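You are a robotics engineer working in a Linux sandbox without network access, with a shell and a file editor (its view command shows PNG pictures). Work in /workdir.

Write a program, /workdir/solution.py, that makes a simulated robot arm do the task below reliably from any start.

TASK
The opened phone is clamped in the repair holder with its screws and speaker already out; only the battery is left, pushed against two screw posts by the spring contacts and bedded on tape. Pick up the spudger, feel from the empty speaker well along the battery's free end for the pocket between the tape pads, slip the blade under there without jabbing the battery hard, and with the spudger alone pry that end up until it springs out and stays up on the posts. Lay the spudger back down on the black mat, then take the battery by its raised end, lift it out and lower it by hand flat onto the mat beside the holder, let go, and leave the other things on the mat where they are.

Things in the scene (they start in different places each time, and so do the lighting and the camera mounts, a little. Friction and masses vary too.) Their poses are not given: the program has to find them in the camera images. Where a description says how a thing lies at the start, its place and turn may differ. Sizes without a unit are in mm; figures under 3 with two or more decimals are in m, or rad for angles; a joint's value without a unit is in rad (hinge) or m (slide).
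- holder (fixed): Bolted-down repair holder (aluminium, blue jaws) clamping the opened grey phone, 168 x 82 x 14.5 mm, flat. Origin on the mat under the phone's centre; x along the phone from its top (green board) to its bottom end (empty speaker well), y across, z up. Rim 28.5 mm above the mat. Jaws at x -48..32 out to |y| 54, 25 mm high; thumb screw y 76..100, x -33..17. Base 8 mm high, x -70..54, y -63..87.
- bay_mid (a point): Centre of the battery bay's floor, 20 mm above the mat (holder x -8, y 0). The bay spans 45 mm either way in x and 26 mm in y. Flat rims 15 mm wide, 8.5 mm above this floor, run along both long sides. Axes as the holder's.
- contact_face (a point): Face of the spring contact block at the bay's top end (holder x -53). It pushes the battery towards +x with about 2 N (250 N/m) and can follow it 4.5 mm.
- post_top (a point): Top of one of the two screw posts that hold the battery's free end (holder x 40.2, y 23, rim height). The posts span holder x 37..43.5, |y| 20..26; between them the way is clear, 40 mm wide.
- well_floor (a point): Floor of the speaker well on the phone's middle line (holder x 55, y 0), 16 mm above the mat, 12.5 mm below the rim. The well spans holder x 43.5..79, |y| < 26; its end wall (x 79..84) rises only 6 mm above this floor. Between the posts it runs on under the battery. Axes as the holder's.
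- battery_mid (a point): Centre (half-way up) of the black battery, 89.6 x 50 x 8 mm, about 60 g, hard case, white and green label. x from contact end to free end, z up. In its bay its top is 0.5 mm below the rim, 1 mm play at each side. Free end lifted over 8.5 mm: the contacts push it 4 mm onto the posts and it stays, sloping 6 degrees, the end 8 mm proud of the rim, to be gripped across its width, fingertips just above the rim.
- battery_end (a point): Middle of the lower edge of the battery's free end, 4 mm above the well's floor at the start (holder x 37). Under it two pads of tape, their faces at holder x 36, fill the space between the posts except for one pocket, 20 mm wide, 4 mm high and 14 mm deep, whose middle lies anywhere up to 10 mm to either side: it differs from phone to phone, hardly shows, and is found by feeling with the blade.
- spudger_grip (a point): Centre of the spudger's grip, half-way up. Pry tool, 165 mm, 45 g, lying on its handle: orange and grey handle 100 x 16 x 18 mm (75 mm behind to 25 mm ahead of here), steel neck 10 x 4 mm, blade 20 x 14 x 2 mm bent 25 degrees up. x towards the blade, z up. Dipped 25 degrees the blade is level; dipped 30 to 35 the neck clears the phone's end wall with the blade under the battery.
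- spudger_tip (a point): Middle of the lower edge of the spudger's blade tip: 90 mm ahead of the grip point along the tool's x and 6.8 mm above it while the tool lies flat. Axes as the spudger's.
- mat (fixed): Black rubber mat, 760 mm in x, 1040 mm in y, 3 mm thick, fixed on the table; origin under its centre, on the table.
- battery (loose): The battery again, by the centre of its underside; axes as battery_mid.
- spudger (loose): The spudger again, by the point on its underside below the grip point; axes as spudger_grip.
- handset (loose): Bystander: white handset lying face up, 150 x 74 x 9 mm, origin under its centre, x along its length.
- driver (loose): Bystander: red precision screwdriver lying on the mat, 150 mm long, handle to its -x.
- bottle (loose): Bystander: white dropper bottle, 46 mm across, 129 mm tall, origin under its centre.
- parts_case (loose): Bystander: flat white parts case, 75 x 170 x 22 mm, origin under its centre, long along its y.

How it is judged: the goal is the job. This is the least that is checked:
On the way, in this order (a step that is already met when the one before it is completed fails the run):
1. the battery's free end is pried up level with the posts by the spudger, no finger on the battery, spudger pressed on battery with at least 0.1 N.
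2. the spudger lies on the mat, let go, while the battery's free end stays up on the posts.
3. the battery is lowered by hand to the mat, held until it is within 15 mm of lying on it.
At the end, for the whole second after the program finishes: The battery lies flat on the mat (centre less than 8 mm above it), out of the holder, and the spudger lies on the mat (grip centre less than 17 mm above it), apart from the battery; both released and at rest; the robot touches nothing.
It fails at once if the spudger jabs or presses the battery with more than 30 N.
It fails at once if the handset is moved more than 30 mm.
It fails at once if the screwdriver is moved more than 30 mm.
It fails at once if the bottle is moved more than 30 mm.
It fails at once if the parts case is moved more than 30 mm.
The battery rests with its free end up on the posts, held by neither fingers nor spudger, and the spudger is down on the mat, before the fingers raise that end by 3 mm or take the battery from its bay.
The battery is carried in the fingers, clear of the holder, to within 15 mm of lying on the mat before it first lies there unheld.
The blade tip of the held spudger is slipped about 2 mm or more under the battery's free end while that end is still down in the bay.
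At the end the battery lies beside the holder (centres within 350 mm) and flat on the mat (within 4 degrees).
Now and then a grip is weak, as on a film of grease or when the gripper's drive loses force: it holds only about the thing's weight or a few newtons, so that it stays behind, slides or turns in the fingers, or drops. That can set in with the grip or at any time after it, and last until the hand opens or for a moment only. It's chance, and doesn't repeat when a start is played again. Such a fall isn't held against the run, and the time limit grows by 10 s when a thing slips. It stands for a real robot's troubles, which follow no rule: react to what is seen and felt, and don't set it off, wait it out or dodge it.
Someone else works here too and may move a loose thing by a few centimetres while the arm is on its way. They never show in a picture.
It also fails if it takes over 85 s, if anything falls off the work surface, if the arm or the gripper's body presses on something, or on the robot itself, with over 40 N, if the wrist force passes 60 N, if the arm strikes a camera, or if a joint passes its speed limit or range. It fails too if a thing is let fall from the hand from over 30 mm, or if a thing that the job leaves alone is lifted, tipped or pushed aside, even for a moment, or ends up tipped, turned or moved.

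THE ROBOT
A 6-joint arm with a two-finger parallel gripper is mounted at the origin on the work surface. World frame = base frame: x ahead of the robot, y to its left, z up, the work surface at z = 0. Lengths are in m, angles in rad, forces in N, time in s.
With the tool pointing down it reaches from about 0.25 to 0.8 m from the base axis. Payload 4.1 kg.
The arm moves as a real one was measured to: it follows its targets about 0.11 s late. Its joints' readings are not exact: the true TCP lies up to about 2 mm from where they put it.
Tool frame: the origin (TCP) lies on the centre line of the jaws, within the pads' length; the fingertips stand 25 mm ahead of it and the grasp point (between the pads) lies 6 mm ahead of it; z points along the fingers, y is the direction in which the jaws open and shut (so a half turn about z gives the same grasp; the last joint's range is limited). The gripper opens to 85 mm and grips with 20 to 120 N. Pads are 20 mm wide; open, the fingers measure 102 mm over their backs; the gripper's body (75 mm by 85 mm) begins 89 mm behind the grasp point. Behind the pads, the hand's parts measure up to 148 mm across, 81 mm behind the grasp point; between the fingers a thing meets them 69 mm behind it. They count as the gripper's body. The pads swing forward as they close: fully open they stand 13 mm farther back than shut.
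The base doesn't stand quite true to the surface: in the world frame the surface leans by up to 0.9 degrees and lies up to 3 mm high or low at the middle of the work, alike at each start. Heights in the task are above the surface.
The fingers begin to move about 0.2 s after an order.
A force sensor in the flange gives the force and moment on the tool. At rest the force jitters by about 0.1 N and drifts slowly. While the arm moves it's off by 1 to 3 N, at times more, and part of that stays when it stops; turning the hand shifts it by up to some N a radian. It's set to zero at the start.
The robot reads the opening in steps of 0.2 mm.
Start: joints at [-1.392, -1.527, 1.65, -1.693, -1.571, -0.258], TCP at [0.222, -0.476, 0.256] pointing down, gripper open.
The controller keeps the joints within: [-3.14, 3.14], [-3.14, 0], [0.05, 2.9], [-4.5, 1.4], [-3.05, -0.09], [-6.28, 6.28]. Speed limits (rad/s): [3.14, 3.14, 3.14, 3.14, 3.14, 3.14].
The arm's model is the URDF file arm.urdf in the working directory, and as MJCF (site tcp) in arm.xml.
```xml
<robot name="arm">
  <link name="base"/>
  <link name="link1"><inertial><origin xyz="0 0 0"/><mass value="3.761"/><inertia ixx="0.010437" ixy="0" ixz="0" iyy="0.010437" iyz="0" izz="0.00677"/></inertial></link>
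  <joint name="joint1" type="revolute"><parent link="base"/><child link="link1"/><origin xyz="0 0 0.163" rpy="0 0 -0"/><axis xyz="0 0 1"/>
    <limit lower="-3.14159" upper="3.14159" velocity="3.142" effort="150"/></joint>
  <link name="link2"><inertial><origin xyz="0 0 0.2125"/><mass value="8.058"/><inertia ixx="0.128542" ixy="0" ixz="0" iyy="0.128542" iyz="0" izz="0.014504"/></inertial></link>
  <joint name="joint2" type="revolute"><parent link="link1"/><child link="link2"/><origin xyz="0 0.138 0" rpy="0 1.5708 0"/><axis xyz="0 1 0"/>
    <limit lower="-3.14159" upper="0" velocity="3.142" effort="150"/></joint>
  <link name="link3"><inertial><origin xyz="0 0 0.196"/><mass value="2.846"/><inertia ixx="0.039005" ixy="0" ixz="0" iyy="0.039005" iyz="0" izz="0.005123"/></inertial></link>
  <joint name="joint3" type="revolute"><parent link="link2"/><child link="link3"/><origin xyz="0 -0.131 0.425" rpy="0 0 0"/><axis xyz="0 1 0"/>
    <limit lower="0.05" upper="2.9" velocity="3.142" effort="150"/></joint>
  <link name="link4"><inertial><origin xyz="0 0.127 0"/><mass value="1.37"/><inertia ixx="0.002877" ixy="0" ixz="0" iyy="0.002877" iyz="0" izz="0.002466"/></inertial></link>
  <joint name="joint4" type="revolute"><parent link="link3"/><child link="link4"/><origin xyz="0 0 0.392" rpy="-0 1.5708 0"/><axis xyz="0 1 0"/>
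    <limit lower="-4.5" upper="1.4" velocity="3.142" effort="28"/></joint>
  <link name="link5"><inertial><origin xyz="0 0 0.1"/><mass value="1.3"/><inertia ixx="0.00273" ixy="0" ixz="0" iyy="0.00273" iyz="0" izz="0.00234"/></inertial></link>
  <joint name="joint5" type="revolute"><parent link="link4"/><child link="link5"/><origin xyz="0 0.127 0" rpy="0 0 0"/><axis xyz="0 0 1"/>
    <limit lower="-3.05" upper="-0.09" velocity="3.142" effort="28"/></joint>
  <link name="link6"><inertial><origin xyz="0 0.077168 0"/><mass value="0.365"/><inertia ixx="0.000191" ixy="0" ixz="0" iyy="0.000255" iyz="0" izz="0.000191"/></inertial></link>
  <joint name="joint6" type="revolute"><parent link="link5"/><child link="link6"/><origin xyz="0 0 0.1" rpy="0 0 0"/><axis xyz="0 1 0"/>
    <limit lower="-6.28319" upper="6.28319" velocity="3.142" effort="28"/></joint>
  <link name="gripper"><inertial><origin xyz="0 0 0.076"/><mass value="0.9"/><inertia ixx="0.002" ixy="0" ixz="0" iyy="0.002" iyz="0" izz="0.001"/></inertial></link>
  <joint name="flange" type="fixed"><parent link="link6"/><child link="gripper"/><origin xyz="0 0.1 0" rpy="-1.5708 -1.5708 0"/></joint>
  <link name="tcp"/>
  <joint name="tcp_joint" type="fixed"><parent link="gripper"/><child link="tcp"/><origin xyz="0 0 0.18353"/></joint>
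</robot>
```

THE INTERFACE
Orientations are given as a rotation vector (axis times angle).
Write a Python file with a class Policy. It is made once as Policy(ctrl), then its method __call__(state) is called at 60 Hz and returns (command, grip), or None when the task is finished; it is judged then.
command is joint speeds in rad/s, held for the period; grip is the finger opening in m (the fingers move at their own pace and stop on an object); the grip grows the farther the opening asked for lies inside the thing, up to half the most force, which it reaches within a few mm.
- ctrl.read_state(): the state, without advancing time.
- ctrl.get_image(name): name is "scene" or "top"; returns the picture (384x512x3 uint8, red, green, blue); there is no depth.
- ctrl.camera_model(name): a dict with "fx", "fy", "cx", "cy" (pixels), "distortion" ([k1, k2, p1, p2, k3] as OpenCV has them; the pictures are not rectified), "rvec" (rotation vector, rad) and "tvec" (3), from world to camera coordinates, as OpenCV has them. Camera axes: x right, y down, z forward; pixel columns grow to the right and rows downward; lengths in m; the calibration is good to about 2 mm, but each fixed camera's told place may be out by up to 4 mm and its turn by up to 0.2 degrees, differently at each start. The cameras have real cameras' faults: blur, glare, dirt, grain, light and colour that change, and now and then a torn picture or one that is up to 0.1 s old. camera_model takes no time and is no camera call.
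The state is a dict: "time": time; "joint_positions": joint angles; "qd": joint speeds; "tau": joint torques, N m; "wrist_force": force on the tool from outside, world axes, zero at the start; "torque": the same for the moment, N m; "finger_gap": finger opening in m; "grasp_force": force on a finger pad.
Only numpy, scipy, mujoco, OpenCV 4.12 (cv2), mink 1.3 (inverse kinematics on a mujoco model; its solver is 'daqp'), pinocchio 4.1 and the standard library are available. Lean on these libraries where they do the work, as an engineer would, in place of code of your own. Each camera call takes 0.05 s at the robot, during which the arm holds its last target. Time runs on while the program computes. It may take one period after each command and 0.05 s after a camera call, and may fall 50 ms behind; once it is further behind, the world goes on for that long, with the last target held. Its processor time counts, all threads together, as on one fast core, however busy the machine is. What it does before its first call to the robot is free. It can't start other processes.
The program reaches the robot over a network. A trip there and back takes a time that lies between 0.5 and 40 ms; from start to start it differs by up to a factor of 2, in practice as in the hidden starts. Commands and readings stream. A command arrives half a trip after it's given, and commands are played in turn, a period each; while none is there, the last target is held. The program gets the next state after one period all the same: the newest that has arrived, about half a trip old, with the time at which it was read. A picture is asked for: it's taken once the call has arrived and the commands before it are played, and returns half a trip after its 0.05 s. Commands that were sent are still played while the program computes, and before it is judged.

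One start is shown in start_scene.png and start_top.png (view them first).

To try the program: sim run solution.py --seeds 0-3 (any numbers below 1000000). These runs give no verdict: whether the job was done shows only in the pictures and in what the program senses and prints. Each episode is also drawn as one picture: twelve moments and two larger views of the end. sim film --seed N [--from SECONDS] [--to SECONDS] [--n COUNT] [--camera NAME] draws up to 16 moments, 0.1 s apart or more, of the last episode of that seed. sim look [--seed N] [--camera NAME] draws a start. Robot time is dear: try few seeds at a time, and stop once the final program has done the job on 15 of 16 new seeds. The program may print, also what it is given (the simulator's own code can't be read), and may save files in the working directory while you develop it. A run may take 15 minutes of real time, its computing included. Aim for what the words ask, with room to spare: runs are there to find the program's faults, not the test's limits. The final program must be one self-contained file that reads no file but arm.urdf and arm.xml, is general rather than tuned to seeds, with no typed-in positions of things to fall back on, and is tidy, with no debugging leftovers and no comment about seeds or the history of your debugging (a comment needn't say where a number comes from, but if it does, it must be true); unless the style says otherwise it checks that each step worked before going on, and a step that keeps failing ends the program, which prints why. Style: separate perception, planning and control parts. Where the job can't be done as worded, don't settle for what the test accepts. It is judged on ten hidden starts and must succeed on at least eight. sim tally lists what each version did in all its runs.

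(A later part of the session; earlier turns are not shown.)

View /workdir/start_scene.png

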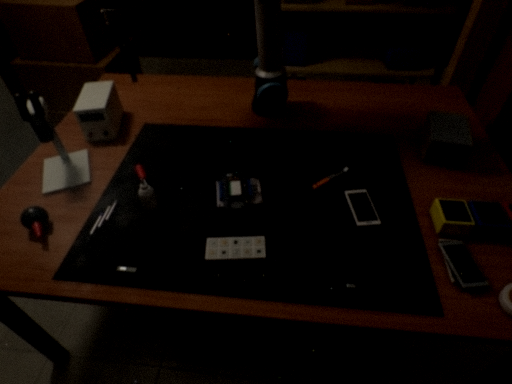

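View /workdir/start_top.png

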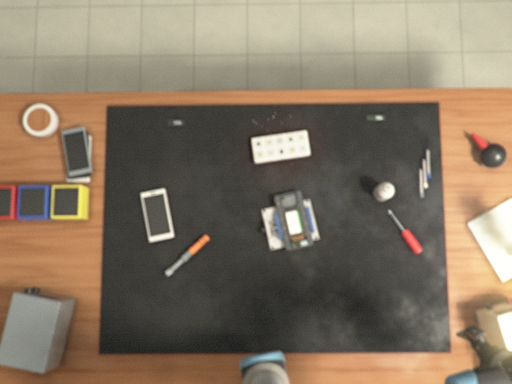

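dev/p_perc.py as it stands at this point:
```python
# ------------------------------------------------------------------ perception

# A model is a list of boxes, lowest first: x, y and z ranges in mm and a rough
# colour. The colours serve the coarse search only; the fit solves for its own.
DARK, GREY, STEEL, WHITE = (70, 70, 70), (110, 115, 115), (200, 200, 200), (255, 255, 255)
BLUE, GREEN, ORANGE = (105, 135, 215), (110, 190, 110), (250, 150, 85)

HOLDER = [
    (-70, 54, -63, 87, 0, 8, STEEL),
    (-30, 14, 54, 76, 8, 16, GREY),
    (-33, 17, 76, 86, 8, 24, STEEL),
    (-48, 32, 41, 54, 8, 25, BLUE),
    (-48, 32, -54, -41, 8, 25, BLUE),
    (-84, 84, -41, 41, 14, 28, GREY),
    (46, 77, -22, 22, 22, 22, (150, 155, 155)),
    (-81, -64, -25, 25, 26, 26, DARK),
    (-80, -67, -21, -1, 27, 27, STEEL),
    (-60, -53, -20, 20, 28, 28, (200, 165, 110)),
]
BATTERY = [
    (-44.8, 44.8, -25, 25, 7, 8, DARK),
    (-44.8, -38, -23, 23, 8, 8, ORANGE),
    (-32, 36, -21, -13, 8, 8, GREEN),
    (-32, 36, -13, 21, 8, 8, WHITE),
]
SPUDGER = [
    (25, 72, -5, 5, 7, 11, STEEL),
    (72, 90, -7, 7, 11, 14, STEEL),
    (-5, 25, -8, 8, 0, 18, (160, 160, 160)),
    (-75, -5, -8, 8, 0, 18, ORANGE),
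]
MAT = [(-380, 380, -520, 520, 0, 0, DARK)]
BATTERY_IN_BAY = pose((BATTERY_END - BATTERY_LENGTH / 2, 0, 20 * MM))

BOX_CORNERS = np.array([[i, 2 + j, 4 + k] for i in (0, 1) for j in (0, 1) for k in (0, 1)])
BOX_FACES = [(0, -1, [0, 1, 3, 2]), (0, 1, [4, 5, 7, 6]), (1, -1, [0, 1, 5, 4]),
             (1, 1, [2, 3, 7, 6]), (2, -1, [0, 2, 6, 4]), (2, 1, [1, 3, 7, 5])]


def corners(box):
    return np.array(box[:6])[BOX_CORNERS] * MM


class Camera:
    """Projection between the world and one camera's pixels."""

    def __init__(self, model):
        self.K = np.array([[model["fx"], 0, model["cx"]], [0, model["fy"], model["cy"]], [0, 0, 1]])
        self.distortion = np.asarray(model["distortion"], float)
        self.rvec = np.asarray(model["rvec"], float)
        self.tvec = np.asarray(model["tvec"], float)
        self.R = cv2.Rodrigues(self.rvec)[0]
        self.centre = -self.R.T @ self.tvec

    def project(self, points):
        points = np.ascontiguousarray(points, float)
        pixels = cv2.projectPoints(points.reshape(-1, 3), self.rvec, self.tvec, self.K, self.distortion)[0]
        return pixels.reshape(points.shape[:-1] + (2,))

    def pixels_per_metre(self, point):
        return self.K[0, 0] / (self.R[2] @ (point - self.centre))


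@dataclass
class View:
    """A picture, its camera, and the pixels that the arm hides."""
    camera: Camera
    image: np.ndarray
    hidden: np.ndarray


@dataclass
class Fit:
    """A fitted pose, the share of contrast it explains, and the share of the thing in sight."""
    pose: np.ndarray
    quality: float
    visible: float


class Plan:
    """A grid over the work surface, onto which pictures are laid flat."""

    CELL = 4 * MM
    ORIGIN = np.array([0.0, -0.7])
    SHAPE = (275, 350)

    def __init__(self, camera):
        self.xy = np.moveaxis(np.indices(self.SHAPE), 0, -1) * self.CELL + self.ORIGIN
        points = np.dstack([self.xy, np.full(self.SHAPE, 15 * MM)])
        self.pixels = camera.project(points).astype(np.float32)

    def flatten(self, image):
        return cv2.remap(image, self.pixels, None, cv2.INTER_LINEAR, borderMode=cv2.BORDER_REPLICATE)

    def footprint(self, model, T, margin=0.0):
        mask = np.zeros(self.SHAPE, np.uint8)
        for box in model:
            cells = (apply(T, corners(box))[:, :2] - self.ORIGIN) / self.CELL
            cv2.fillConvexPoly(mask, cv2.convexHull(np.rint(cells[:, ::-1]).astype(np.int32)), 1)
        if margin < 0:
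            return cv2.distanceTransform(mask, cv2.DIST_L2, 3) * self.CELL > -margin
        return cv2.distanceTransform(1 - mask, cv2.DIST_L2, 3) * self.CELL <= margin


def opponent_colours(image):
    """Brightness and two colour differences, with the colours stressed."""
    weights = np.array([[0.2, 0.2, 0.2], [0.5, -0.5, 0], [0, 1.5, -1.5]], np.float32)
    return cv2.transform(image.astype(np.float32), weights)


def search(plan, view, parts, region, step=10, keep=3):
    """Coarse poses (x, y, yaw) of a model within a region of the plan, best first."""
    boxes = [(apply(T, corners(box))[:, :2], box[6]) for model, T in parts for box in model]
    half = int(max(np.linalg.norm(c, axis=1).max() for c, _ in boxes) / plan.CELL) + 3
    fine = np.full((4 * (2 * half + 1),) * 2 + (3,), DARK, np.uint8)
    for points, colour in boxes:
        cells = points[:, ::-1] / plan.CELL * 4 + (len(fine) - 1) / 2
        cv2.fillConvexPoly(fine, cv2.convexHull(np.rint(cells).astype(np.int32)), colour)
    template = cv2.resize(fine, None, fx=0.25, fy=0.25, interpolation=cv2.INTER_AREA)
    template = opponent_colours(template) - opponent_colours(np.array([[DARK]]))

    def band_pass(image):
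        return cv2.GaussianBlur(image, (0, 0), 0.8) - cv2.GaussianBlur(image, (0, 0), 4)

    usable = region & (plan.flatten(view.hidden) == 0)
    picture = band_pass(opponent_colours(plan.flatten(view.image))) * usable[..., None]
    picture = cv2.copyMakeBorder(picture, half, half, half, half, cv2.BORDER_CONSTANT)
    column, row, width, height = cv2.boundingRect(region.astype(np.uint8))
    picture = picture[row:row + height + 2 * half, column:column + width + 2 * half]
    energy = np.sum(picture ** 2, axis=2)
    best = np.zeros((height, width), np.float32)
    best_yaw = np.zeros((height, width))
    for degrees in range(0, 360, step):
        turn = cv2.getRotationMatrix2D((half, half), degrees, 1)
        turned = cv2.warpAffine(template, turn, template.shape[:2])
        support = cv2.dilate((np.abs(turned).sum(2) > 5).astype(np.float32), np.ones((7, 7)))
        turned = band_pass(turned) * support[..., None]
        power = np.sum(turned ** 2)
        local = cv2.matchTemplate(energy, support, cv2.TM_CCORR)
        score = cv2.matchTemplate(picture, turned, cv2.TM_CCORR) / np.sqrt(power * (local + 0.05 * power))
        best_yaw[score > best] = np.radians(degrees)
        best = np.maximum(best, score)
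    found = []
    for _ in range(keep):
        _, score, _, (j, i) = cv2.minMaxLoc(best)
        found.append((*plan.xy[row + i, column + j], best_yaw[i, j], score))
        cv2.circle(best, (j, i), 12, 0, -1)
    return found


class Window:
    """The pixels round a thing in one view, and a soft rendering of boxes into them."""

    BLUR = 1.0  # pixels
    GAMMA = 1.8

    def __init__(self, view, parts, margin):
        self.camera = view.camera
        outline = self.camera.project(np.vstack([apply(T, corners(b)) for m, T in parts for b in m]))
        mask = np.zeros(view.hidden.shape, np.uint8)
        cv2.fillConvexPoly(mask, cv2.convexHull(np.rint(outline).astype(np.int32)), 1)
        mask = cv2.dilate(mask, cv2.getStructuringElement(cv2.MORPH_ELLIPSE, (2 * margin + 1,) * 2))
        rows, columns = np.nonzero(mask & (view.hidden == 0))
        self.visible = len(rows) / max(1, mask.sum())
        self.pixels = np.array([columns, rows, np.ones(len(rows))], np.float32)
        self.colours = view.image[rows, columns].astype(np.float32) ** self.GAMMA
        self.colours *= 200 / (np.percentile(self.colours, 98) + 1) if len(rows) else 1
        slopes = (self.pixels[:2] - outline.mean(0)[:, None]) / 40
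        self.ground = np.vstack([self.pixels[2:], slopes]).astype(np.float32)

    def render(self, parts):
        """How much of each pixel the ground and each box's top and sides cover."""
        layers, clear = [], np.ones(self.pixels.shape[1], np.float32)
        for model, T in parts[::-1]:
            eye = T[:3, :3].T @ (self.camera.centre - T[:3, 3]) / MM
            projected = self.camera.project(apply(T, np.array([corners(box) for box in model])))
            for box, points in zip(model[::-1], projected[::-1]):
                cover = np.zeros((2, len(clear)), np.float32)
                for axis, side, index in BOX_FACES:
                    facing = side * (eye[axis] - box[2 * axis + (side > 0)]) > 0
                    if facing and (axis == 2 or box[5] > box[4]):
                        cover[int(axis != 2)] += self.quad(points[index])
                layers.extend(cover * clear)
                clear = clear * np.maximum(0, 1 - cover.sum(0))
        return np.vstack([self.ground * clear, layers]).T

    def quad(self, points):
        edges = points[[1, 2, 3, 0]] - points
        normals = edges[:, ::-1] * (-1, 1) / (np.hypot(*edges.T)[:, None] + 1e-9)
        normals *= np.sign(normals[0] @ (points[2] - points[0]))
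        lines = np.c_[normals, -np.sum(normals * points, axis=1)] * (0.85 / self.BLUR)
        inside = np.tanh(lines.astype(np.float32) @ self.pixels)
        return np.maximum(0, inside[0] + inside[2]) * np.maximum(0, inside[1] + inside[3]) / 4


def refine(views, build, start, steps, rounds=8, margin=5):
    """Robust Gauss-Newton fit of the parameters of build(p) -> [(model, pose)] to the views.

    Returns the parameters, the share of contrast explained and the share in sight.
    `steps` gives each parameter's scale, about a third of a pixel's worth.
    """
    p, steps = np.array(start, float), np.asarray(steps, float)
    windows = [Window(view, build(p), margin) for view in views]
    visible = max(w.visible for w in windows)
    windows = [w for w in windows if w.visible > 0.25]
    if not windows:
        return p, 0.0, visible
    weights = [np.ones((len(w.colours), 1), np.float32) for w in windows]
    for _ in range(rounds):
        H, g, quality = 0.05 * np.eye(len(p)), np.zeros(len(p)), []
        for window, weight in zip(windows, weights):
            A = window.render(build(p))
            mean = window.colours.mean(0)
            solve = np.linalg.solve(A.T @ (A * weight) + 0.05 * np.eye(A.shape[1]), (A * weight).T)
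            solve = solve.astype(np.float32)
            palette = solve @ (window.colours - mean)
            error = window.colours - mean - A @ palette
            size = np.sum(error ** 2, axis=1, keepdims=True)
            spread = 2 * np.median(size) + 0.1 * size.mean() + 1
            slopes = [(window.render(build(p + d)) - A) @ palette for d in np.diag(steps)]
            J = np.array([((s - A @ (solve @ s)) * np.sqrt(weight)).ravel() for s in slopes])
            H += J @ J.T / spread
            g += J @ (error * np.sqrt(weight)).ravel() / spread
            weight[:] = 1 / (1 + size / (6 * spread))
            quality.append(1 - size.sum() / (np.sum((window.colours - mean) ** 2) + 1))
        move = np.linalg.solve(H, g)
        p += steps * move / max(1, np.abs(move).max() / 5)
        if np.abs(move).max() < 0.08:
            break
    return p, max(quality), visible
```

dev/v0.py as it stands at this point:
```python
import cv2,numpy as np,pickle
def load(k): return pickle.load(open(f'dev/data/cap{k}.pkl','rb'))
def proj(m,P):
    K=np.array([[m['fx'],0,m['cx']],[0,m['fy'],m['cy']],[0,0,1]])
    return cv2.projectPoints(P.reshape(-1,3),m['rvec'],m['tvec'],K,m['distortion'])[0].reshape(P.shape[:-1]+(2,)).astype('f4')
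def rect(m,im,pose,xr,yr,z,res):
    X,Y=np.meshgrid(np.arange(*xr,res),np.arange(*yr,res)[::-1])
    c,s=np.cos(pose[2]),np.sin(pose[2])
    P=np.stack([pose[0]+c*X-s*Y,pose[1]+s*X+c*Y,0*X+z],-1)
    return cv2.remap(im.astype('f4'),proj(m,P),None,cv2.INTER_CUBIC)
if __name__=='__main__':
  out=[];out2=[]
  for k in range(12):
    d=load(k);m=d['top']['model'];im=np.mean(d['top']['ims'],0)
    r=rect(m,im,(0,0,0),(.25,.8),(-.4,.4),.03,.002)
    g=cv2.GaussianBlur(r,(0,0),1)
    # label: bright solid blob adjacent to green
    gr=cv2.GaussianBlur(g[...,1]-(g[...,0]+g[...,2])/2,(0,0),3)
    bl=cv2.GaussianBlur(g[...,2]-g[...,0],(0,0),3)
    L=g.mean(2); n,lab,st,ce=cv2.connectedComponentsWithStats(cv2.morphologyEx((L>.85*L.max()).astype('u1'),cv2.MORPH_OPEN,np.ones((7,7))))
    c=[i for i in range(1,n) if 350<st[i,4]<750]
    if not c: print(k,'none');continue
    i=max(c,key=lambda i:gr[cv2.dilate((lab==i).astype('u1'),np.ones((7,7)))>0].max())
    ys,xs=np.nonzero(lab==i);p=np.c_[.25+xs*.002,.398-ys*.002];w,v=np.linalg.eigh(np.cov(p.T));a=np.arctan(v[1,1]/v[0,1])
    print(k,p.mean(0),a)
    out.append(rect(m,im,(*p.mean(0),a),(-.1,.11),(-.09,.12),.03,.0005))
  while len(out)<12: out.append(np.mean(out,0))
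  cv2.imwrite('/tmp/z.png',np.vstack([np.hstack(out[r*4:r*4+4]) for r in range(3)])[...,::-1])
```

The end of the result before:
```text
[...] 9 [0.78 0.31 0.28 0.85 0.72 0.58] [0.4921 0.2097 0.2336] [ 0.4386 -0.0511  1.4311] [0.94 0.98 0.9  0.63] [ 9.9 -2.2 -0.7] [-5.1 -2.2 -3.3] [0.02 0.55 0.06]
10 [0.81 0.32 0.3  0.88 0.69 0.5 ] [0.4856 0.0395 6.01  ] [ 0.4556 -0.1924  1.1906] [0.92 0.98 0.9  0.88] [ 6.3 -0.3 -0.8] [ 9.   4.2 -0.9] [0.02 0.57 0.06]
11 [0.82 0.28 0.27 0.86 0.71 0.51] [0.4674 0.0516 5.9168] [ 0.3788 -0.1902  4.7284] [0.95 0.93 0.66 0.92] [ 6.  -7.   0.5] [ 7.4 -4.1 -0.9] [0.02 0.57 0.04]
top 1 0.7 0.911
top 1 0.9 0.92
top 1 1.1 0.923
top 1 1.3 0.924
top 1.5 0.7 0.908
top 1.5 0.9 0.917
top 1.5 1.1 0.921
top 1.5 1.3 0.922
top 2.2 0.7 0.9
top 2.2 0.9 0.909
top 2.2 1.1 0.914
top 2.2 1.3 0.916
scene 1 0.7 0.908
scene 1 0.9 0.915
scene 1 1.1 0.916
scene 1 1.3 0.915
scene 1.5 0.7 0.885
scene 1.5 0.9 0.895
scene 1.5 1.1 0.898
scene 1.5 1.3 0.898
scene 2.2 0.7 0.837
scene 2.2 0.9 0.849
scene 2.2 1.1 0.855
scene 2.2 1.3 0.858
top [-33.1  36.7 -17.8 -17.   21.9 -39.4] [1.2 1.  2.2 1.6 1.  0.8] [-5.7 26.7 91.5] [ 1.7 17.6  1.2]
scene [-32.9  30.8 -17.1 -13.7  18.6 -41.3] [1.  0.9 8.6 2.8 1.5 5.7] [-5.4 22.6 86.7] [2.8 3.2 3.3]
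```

```bash
cd /workdir; sed -i 's/BLUR = 1.0  # pixels/BLUR = 1.1  # pixels/; s/GAMMA = 1.8/GAMMA = 1.4/; s/(-32, 36, -21, -13/(-33, 35, -21, -15/; s/(-32, 36, -13, 21/(-33, 35, -15, 21/' dev/p_perc.py
cat > dev/x_ctl.py <<'E'
class Kinematics:
    def __init__(self):
        self.model = mujoco.MjModel.from_xml_path("arm.xml")
        self.data = mujoco.MjData(self.model)
        self.site = self.model.site("tcp").id
    def forward(self, q):
        self.data.qpos[:] = q
        mujoco.mj_kinematics(self.model, self.data)
        T = np.eye(4)
        T[:3, :3] = self.data.site_xmat[self.site].reshape(3, 3)
        T[:3, 3] = self.data.site_xpos[self.site]
        return T
    def inverse(self, T, q):
        J = np.zeros((6, 6))
        for _ in range(3):
            now = self.forward(q)
            error = np.r_[T[:3, 3] - now[:3, 3], cv2.Rodrigues(T[:3, :3] @ now[:3, :3].T)[0].ravel()]
            mujoco.mj_comPos(self.model, self.data)
            mujoco.mj_jacSite(self.model, self.data, J[:3], J[3:], self.site)
            q = q + J.T @ np.linalg.solve(J @ J.T + 1e-6 * np.eye(6), error)
        return q
import pickle
def reach(gap): return FINGERTIP-0.057+np.sqrt(.057**2-(gap/2-.005)**2)
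class Policy:
    def __init__(s,c):
        s.c=c;s.k=Kinematics();s.g=None;s.log=[];s.tag='';s.grip=.085;s.F=deque(maxlen=60);s.ims=[]
    def __call__(s,st):
        s.st=st;s.P=s.k.forward(st['joint_positions']);s.F.append(st['wrist_force'].copy())
        if s.g is None: s.q=st['joint_positions'].copy();s.T=s.P.copy();s.g=s.run()
        s.log.append(dict(st,tag=s.tag,T=s.T.copy(),P=s.P.copy()))
        try: return next(s.g)
        except StopIteration:
            pickle.dump((s.log,s.H,s.ims),open('dev/data/x_%d.pkl'%int(s.H[0,3]*100),'wb'));return None
    def tick(s,T):
        q=s.k.inverse(T,s.q);v=(q-s.q)/DT;s.q=q;s.T=T
        yield v,s.grip
    def wait(s,t):
        for _ in range(int(t/DT)): yield from s.tick(s.T)
    def move(s,T,v=.3,w=1.1,tmin=.3):
        A=s.T;r=Rotation.from_matrix(T[:3,:3]@A[:3,:3].T).as_rotvec();d=np.linalg.norm(T[:3,3]-A[:3,3])
        n=int(max(tmin,d/v,np.linalg.norm(r)/w,np.sqrt(d*5.8/1.5))/DT)
        for i in range(1,n+1):
            u=i/n;u=u**3*(10-15*u+6*u*u);B=shifted(A,u*(T[:3,3]-A[:3,3]));B[:3,:3]=cv2.Rodrigues(r*u)[0]@A[:3,:3]
            yield from s.tick(B)
    def touch(s,tag,d,dist,v,f):
        s.tag='w';yield from s.wait(.35)
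        s.tag=tag;f0=np.mean(list(s.F)[-6:],0);A=s.T;x=0;hit=False
        while x<dist+v*.2:
            x+=v*DT;yield from s.tick(shifted(A,d*min(x,dist)))
            if -(np.mean(list(s.F)[-2:],0)-f0)@d>f: hit=True;break
        P=s.P.copy()
        if hit:
            yield from s.move(shifted(A,d*(d@(P[:3,3]-A[:3,3]))),tmin=.05)
        yield from s.wait(.4)
        print(tag,hit,round(s.st['time'],2),'went',round(1e3*d@(P[:3,3]-A[:3,3]),2),(s.F[-1]-f0).round(1));s.tag=''
        return hit
    def snap(s,n=3):
        d={c:dict(model=s.c.camera_model(c),ims=[s.c.get_image(c) for _ in range(n)]) for c in('top','scene')}
        s.ims.append((d,s.st['joint_positions'].copy(),s.st['finger_gap']));return d
    def run(s):
        d=s.snap();V=View(Camera(d['top']['model']),np.mean(d['top']['ims'],0).astype('f4'),np.zeros((384,512),'u1'))
        plan=Plan(V.camera);region=plan.footprint(MAT,pose((.62,0,0)),-.02)
        h=search(plan,V,[(HOLDER,np.eye(4)),(BATTERY,BATTERY_IN_BAY)],region);sp=search(plan,V,[(SPUDGER,np.eye(4))],region)
        def bh(p):
            T=pose((p[0],p[1],MAT_TOP),p[2]);return [(HOLDER,T),(BATTERY,T@BATTERY_IN_BAY)]
        bs=lambda p:[(SPUDGER,pose((p[0],p[1],MAT_TOP),p[2]))]
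        H=s.H=bh(refine([V],bh,h[0][:3],[MM,MM,.015],12)[0])[0][1];S=bs(refine([V],bs,sp[0][:3],[MM,MM,.015],12)[0])[0][1]
        def down(p,yaw):
            y0=yaw_of(s.T);return pose(p,y0+wrap(2*(yaw-y0))/2,roll=np.pi)
        s.grip=.045
        G=down(apply(S,[.005,0,reach(.045)]),yaw_of(S))
        yield from s.move(shifted(G,.2*Z));yield from s.move(shifted(G,.07*Z));yield from s.wait(.3);s.snap()
        yield from s.move(shifted(G,.008*Z))
        yield from s.touch('mat',-Z,.02,.005,3)
        mz=s.T[2,3]-reach(.045);print('mat',S[:3,3],mz);S[2,3]=mz;s.snap()
        yield from s.move(shifted(s.T,Z*(.002+reach(.016)-reach(.045))))
        s.tag='close';s.grip=0;yield from s.wait(1.2);print(s.st['finger_gap'],s.st['grasp_force']);s.tag=''
        hold=np.linalg.inv(s.T)@S
        yield from s.move(shifted(s.T,.08*Z));yield from s.wait(.3);s.snap()
        def tip(x,y,z): return H@pose(np.array([x,y,z])*MM,np.pi,np.radians(32))@pose(-TIP)@np.linalg.inv(hold)
        def where():
            p=apply(np.linalg.inv(H)@s.T@hold,TIP)/MM;print('  tip',p.round(1));return p
        hx,hy=H[:3,0],H[:3,1]
        yield from s.move(tip(40,33,80));yield from s.wait(.3);s.snap();yield from s.move(tip(40,33,38))
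        yield from s.touch('rim',-Z,.02,.005,2.5);dz=where()[2]-28.5
        yield from s.move(tip(40,33,33+dz));yield from s.move(tip(52,0,33+dz));yield from s.move(tip(52,0,23+dz))
        yield from s.touch('face',-hx,.026,.008,2.5);dx=where()[0]-37
        yield from s.move(tip(48+dx,0,23+dz));yield from s.move(tip(48+dx,9,23+dz))
        yield from s.touch('side',hy,.02,.008,2.5);dy=where()[1]-19
        yield from s.move(tip(41+dx+6,9+dy,21+dz));yield from s.move(tip(41+dx,9+dy,20+dz))
        yield from s.touch('floor',-Z,.008,.005,2.5);dz=where()[2]-16
        for y in (9,4.5,0,-4.5,-9):
            yield from s.move(tip(39+dx,y+dy,16.8+dz))
            hit=yield from s.touch('probe',-hx,.010,.006,3);where()
            if not hit: break
            yield from s.move(tip(39+dx,y+dy,16.8+dz))
        else: return
        s.snap()
        yield from s.touch('pry',Z,.014,.005,20);where();s.snap()
        yield from s.move(tip(29+dx,y+dy,23+dz),v=.015);yield from s.move(tip(50+dx,y+dy,23+dz),v=.03)
        yield from s.move(tip(50+dx,y+dy,80))
        S2=s.T;B=shifted(S,.004*Z)@np.linalg.inv(hold)
        yield from s.move(shifted(B,.07*Z));yield from s.wait(.3);s.snap();yield from s.move(B)
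        yield from s.touch('lay',-Z,.01,.005,2.5)
        s.grip=.04;yield from s.wait(.7);yield from s.move(shifted(s.T,.08*Z))
        s.grip=.066
        G=down(apply(H,[.028,dy*MM,RIM+reach(.066)]),yaw_of(H))
        yield from s.move(shifted(G,.04*Z));yield from s.move(shifted(G,.008*Z))
        yield from s.touch('frim',-Z,.02,.005,3);mz=s.T[2,3]-reach(.066)-RIM;print('mat at holder',H[:3,3],mz)
        yield from s.move(shifted(s.T,Z*(.001+reach(.05)-reach(.066))))
        s.tag='close2'
        for g in np.linspace(.066,.044,60): s.grip=g;yield from s.tick(s.T)
        yield from s.wait(.6);print(s.st['finger_gap'],s.st['grasp_force']);s.tag='lift'
        yield from s.move(shifted(s.T,.04*Z+.003*hx),v=.04);yield from s.wait(.3);s.snap();print(s.st['finger_gap'],s.st['grasp_force'])
E
cat dev/p_head.py dev/p_perc.py dev/x_ctl.py > dev/x.py; time sim run dev/x.py --seeds 0
```

```text
seed 0: ran (49.73 s, 0.75 s of it while the program computed)
  peaks (forces smoothed over 0.04 s; joint_speed as a share of its limit): {'wrist_N': 13.32, 'joint_speed': 0.87}
  printed:
    mat True 6.72 went 7.45 [-0.2  0.3  1.3]
    mat [ 0.55423269 -0.17003551  0.003     ] 0.0035465614415210317
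    0.011231999999999999 60.575619488954544
    rim True 15.4 went 9.45 [-0.3 -0.5  2. ]
      tip [40.  33.  28.6]
    face True 19.08 went 14.3 [ 1.2 -1.1  0.2]
      tip [37.7 -0.  23.1]
    side True 21.93 went 10.49 [-0.5 -1.5  0. ]
      tip [48.7 19.5 23.1]
    floor True 24.23 went 3.79 [-0.5 -0.3  1.7]
      tip [41.7  9.5 16.3]
    probe True 25.92 went 2.73 [ 1.9 -1.3  0.4]
      tip [37.   9.5 17.1]
    probe False 29.15 went 10.01 [0.9 0.3 0.1]
      tip [29.7  5.  17.1]
    pry False 33.23 went 13.88 [-0.7 -0.4 -0.2]
      tip [29.7  5.  31.1]
    lay True 39.82 went 3.61 [-1.1  0.8  1.9]
    frim True 44.88 went 7.65 [-1.2  0.1  1.2]
    mat at holder [0.53039318 0.07801501 0.003     ] 0.0033522612263501457
    0.045162 57.64875948429108
    0.045162 57.094422429800034
seed 0 drawn, picture: /workdir/pics/film_13_0.png
1 run

real	0m43.417s
user	0m0.033s
sys	0m0.004s
```

View /workdir/pics/film_13_0.png

```bash
cd /workdir; python -c "import matplotlib" ; cat > dev/plot.py <<'E'
import cv2,numpy as np
def plot(t,series,fn,marks=(),W=1800,Hh=260):
    out=[]
    for name,Y in series:
        Y=np.asarray(Y,float).reshape(len(t),-1);im=np.full((Hh,W,3),255,'u1');lo,hi=Y.min(),Y.max()+1e-9
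        fx=lambda x:(50+(np.asarray(x)-t[0])/(t[-1]-t[0])*(W-60));fy=lambda y:Hh-15-(y-lo)/(hi-lo)*(Hh-30)
        for v in np.linspace(lo,hi,6): cv2.line(im,(50,int(fy(v))),(W,int(fy(v))),(225,)*3);cv2.putText(im,'%.3g'%v,(0,int(fy(v))),0,.4,0)
        for v in np.arange(np.ceil(t[0]),t[-1]): cv2.line(im,(int(fx(v)),0),(int(fx(v)),Hh),(225,)*3);cv2.putText(im,'%d'%v,(int(fx(v)),Hh-2),0,.35,0)
        for tm,s in marks: cv2.putText(im,s,(int(fx(tm)),24),0,.4,(120,0,120))
        for j in range(Y.shape[1]): cv2.polylines(im,[np.c_[fx(t),fy(Y[:,j])].astype('i4')],False,[(0,0,255),(0,160,0),(255,0,0),(0,0,0)][j%4])
        cv2.putText(im,name,(60,12),0,.5,0);out.append(im)
    cv2.imwrite(fn,np.vstack(out))
if __name__=='__main__':
    import pickle,sys
    L,H=pickle.load(open(sys.argv[1],'rb'))[:2];a,b=map(float,sys.argv[2:4]);L=[l for l in L if a<=l['time']<=b]
    t=np.array([l['time'] for l in L]);g=lambda k:np.array([l[k] for l in L]);R=H[:3,:3]
    m=[(L[i]['time'],L[i]['tag']) for i in range(1,len(L)) if L[i]['tag']!=L[i-1]['tag']]
    plot(t,[('F holder',g('wrist_force')@R),('M',g('torque')@R),('cmd-meas mm',np.clip((g('T')-g('P'))[:,:3,3]@R*1e3,-3,3)),('gap,grasp',np.c_[g('finger_gap')*1e3,g('grasp_force')])],'/tmp/z.png',m)
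E
python dev/plot.py dev/data/x_53.pkl 0 50; cp /tmp/z.png /tmp/z1.png;python dev/plot.py dev/data/x_53.pkl 13 34
```

View /tmp/z1.png

View /tmp/z.png

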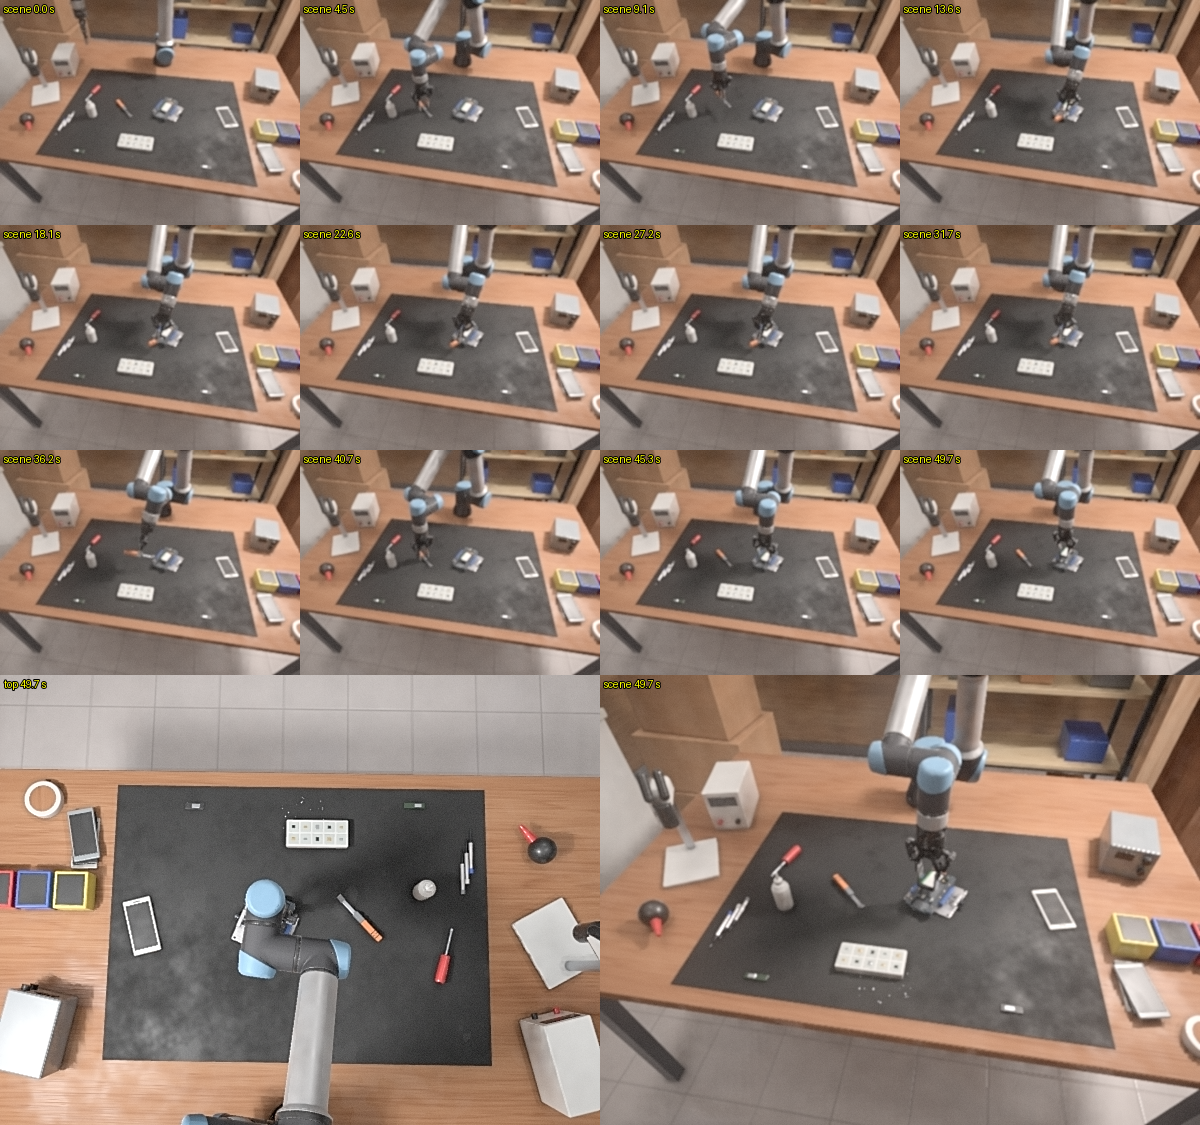

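```text
Traceback (most recent call last):
  File "<string>", line 1, in <module>
    import matplotlib
ModuleNotFoundError: No module named 'matplotlib'
```

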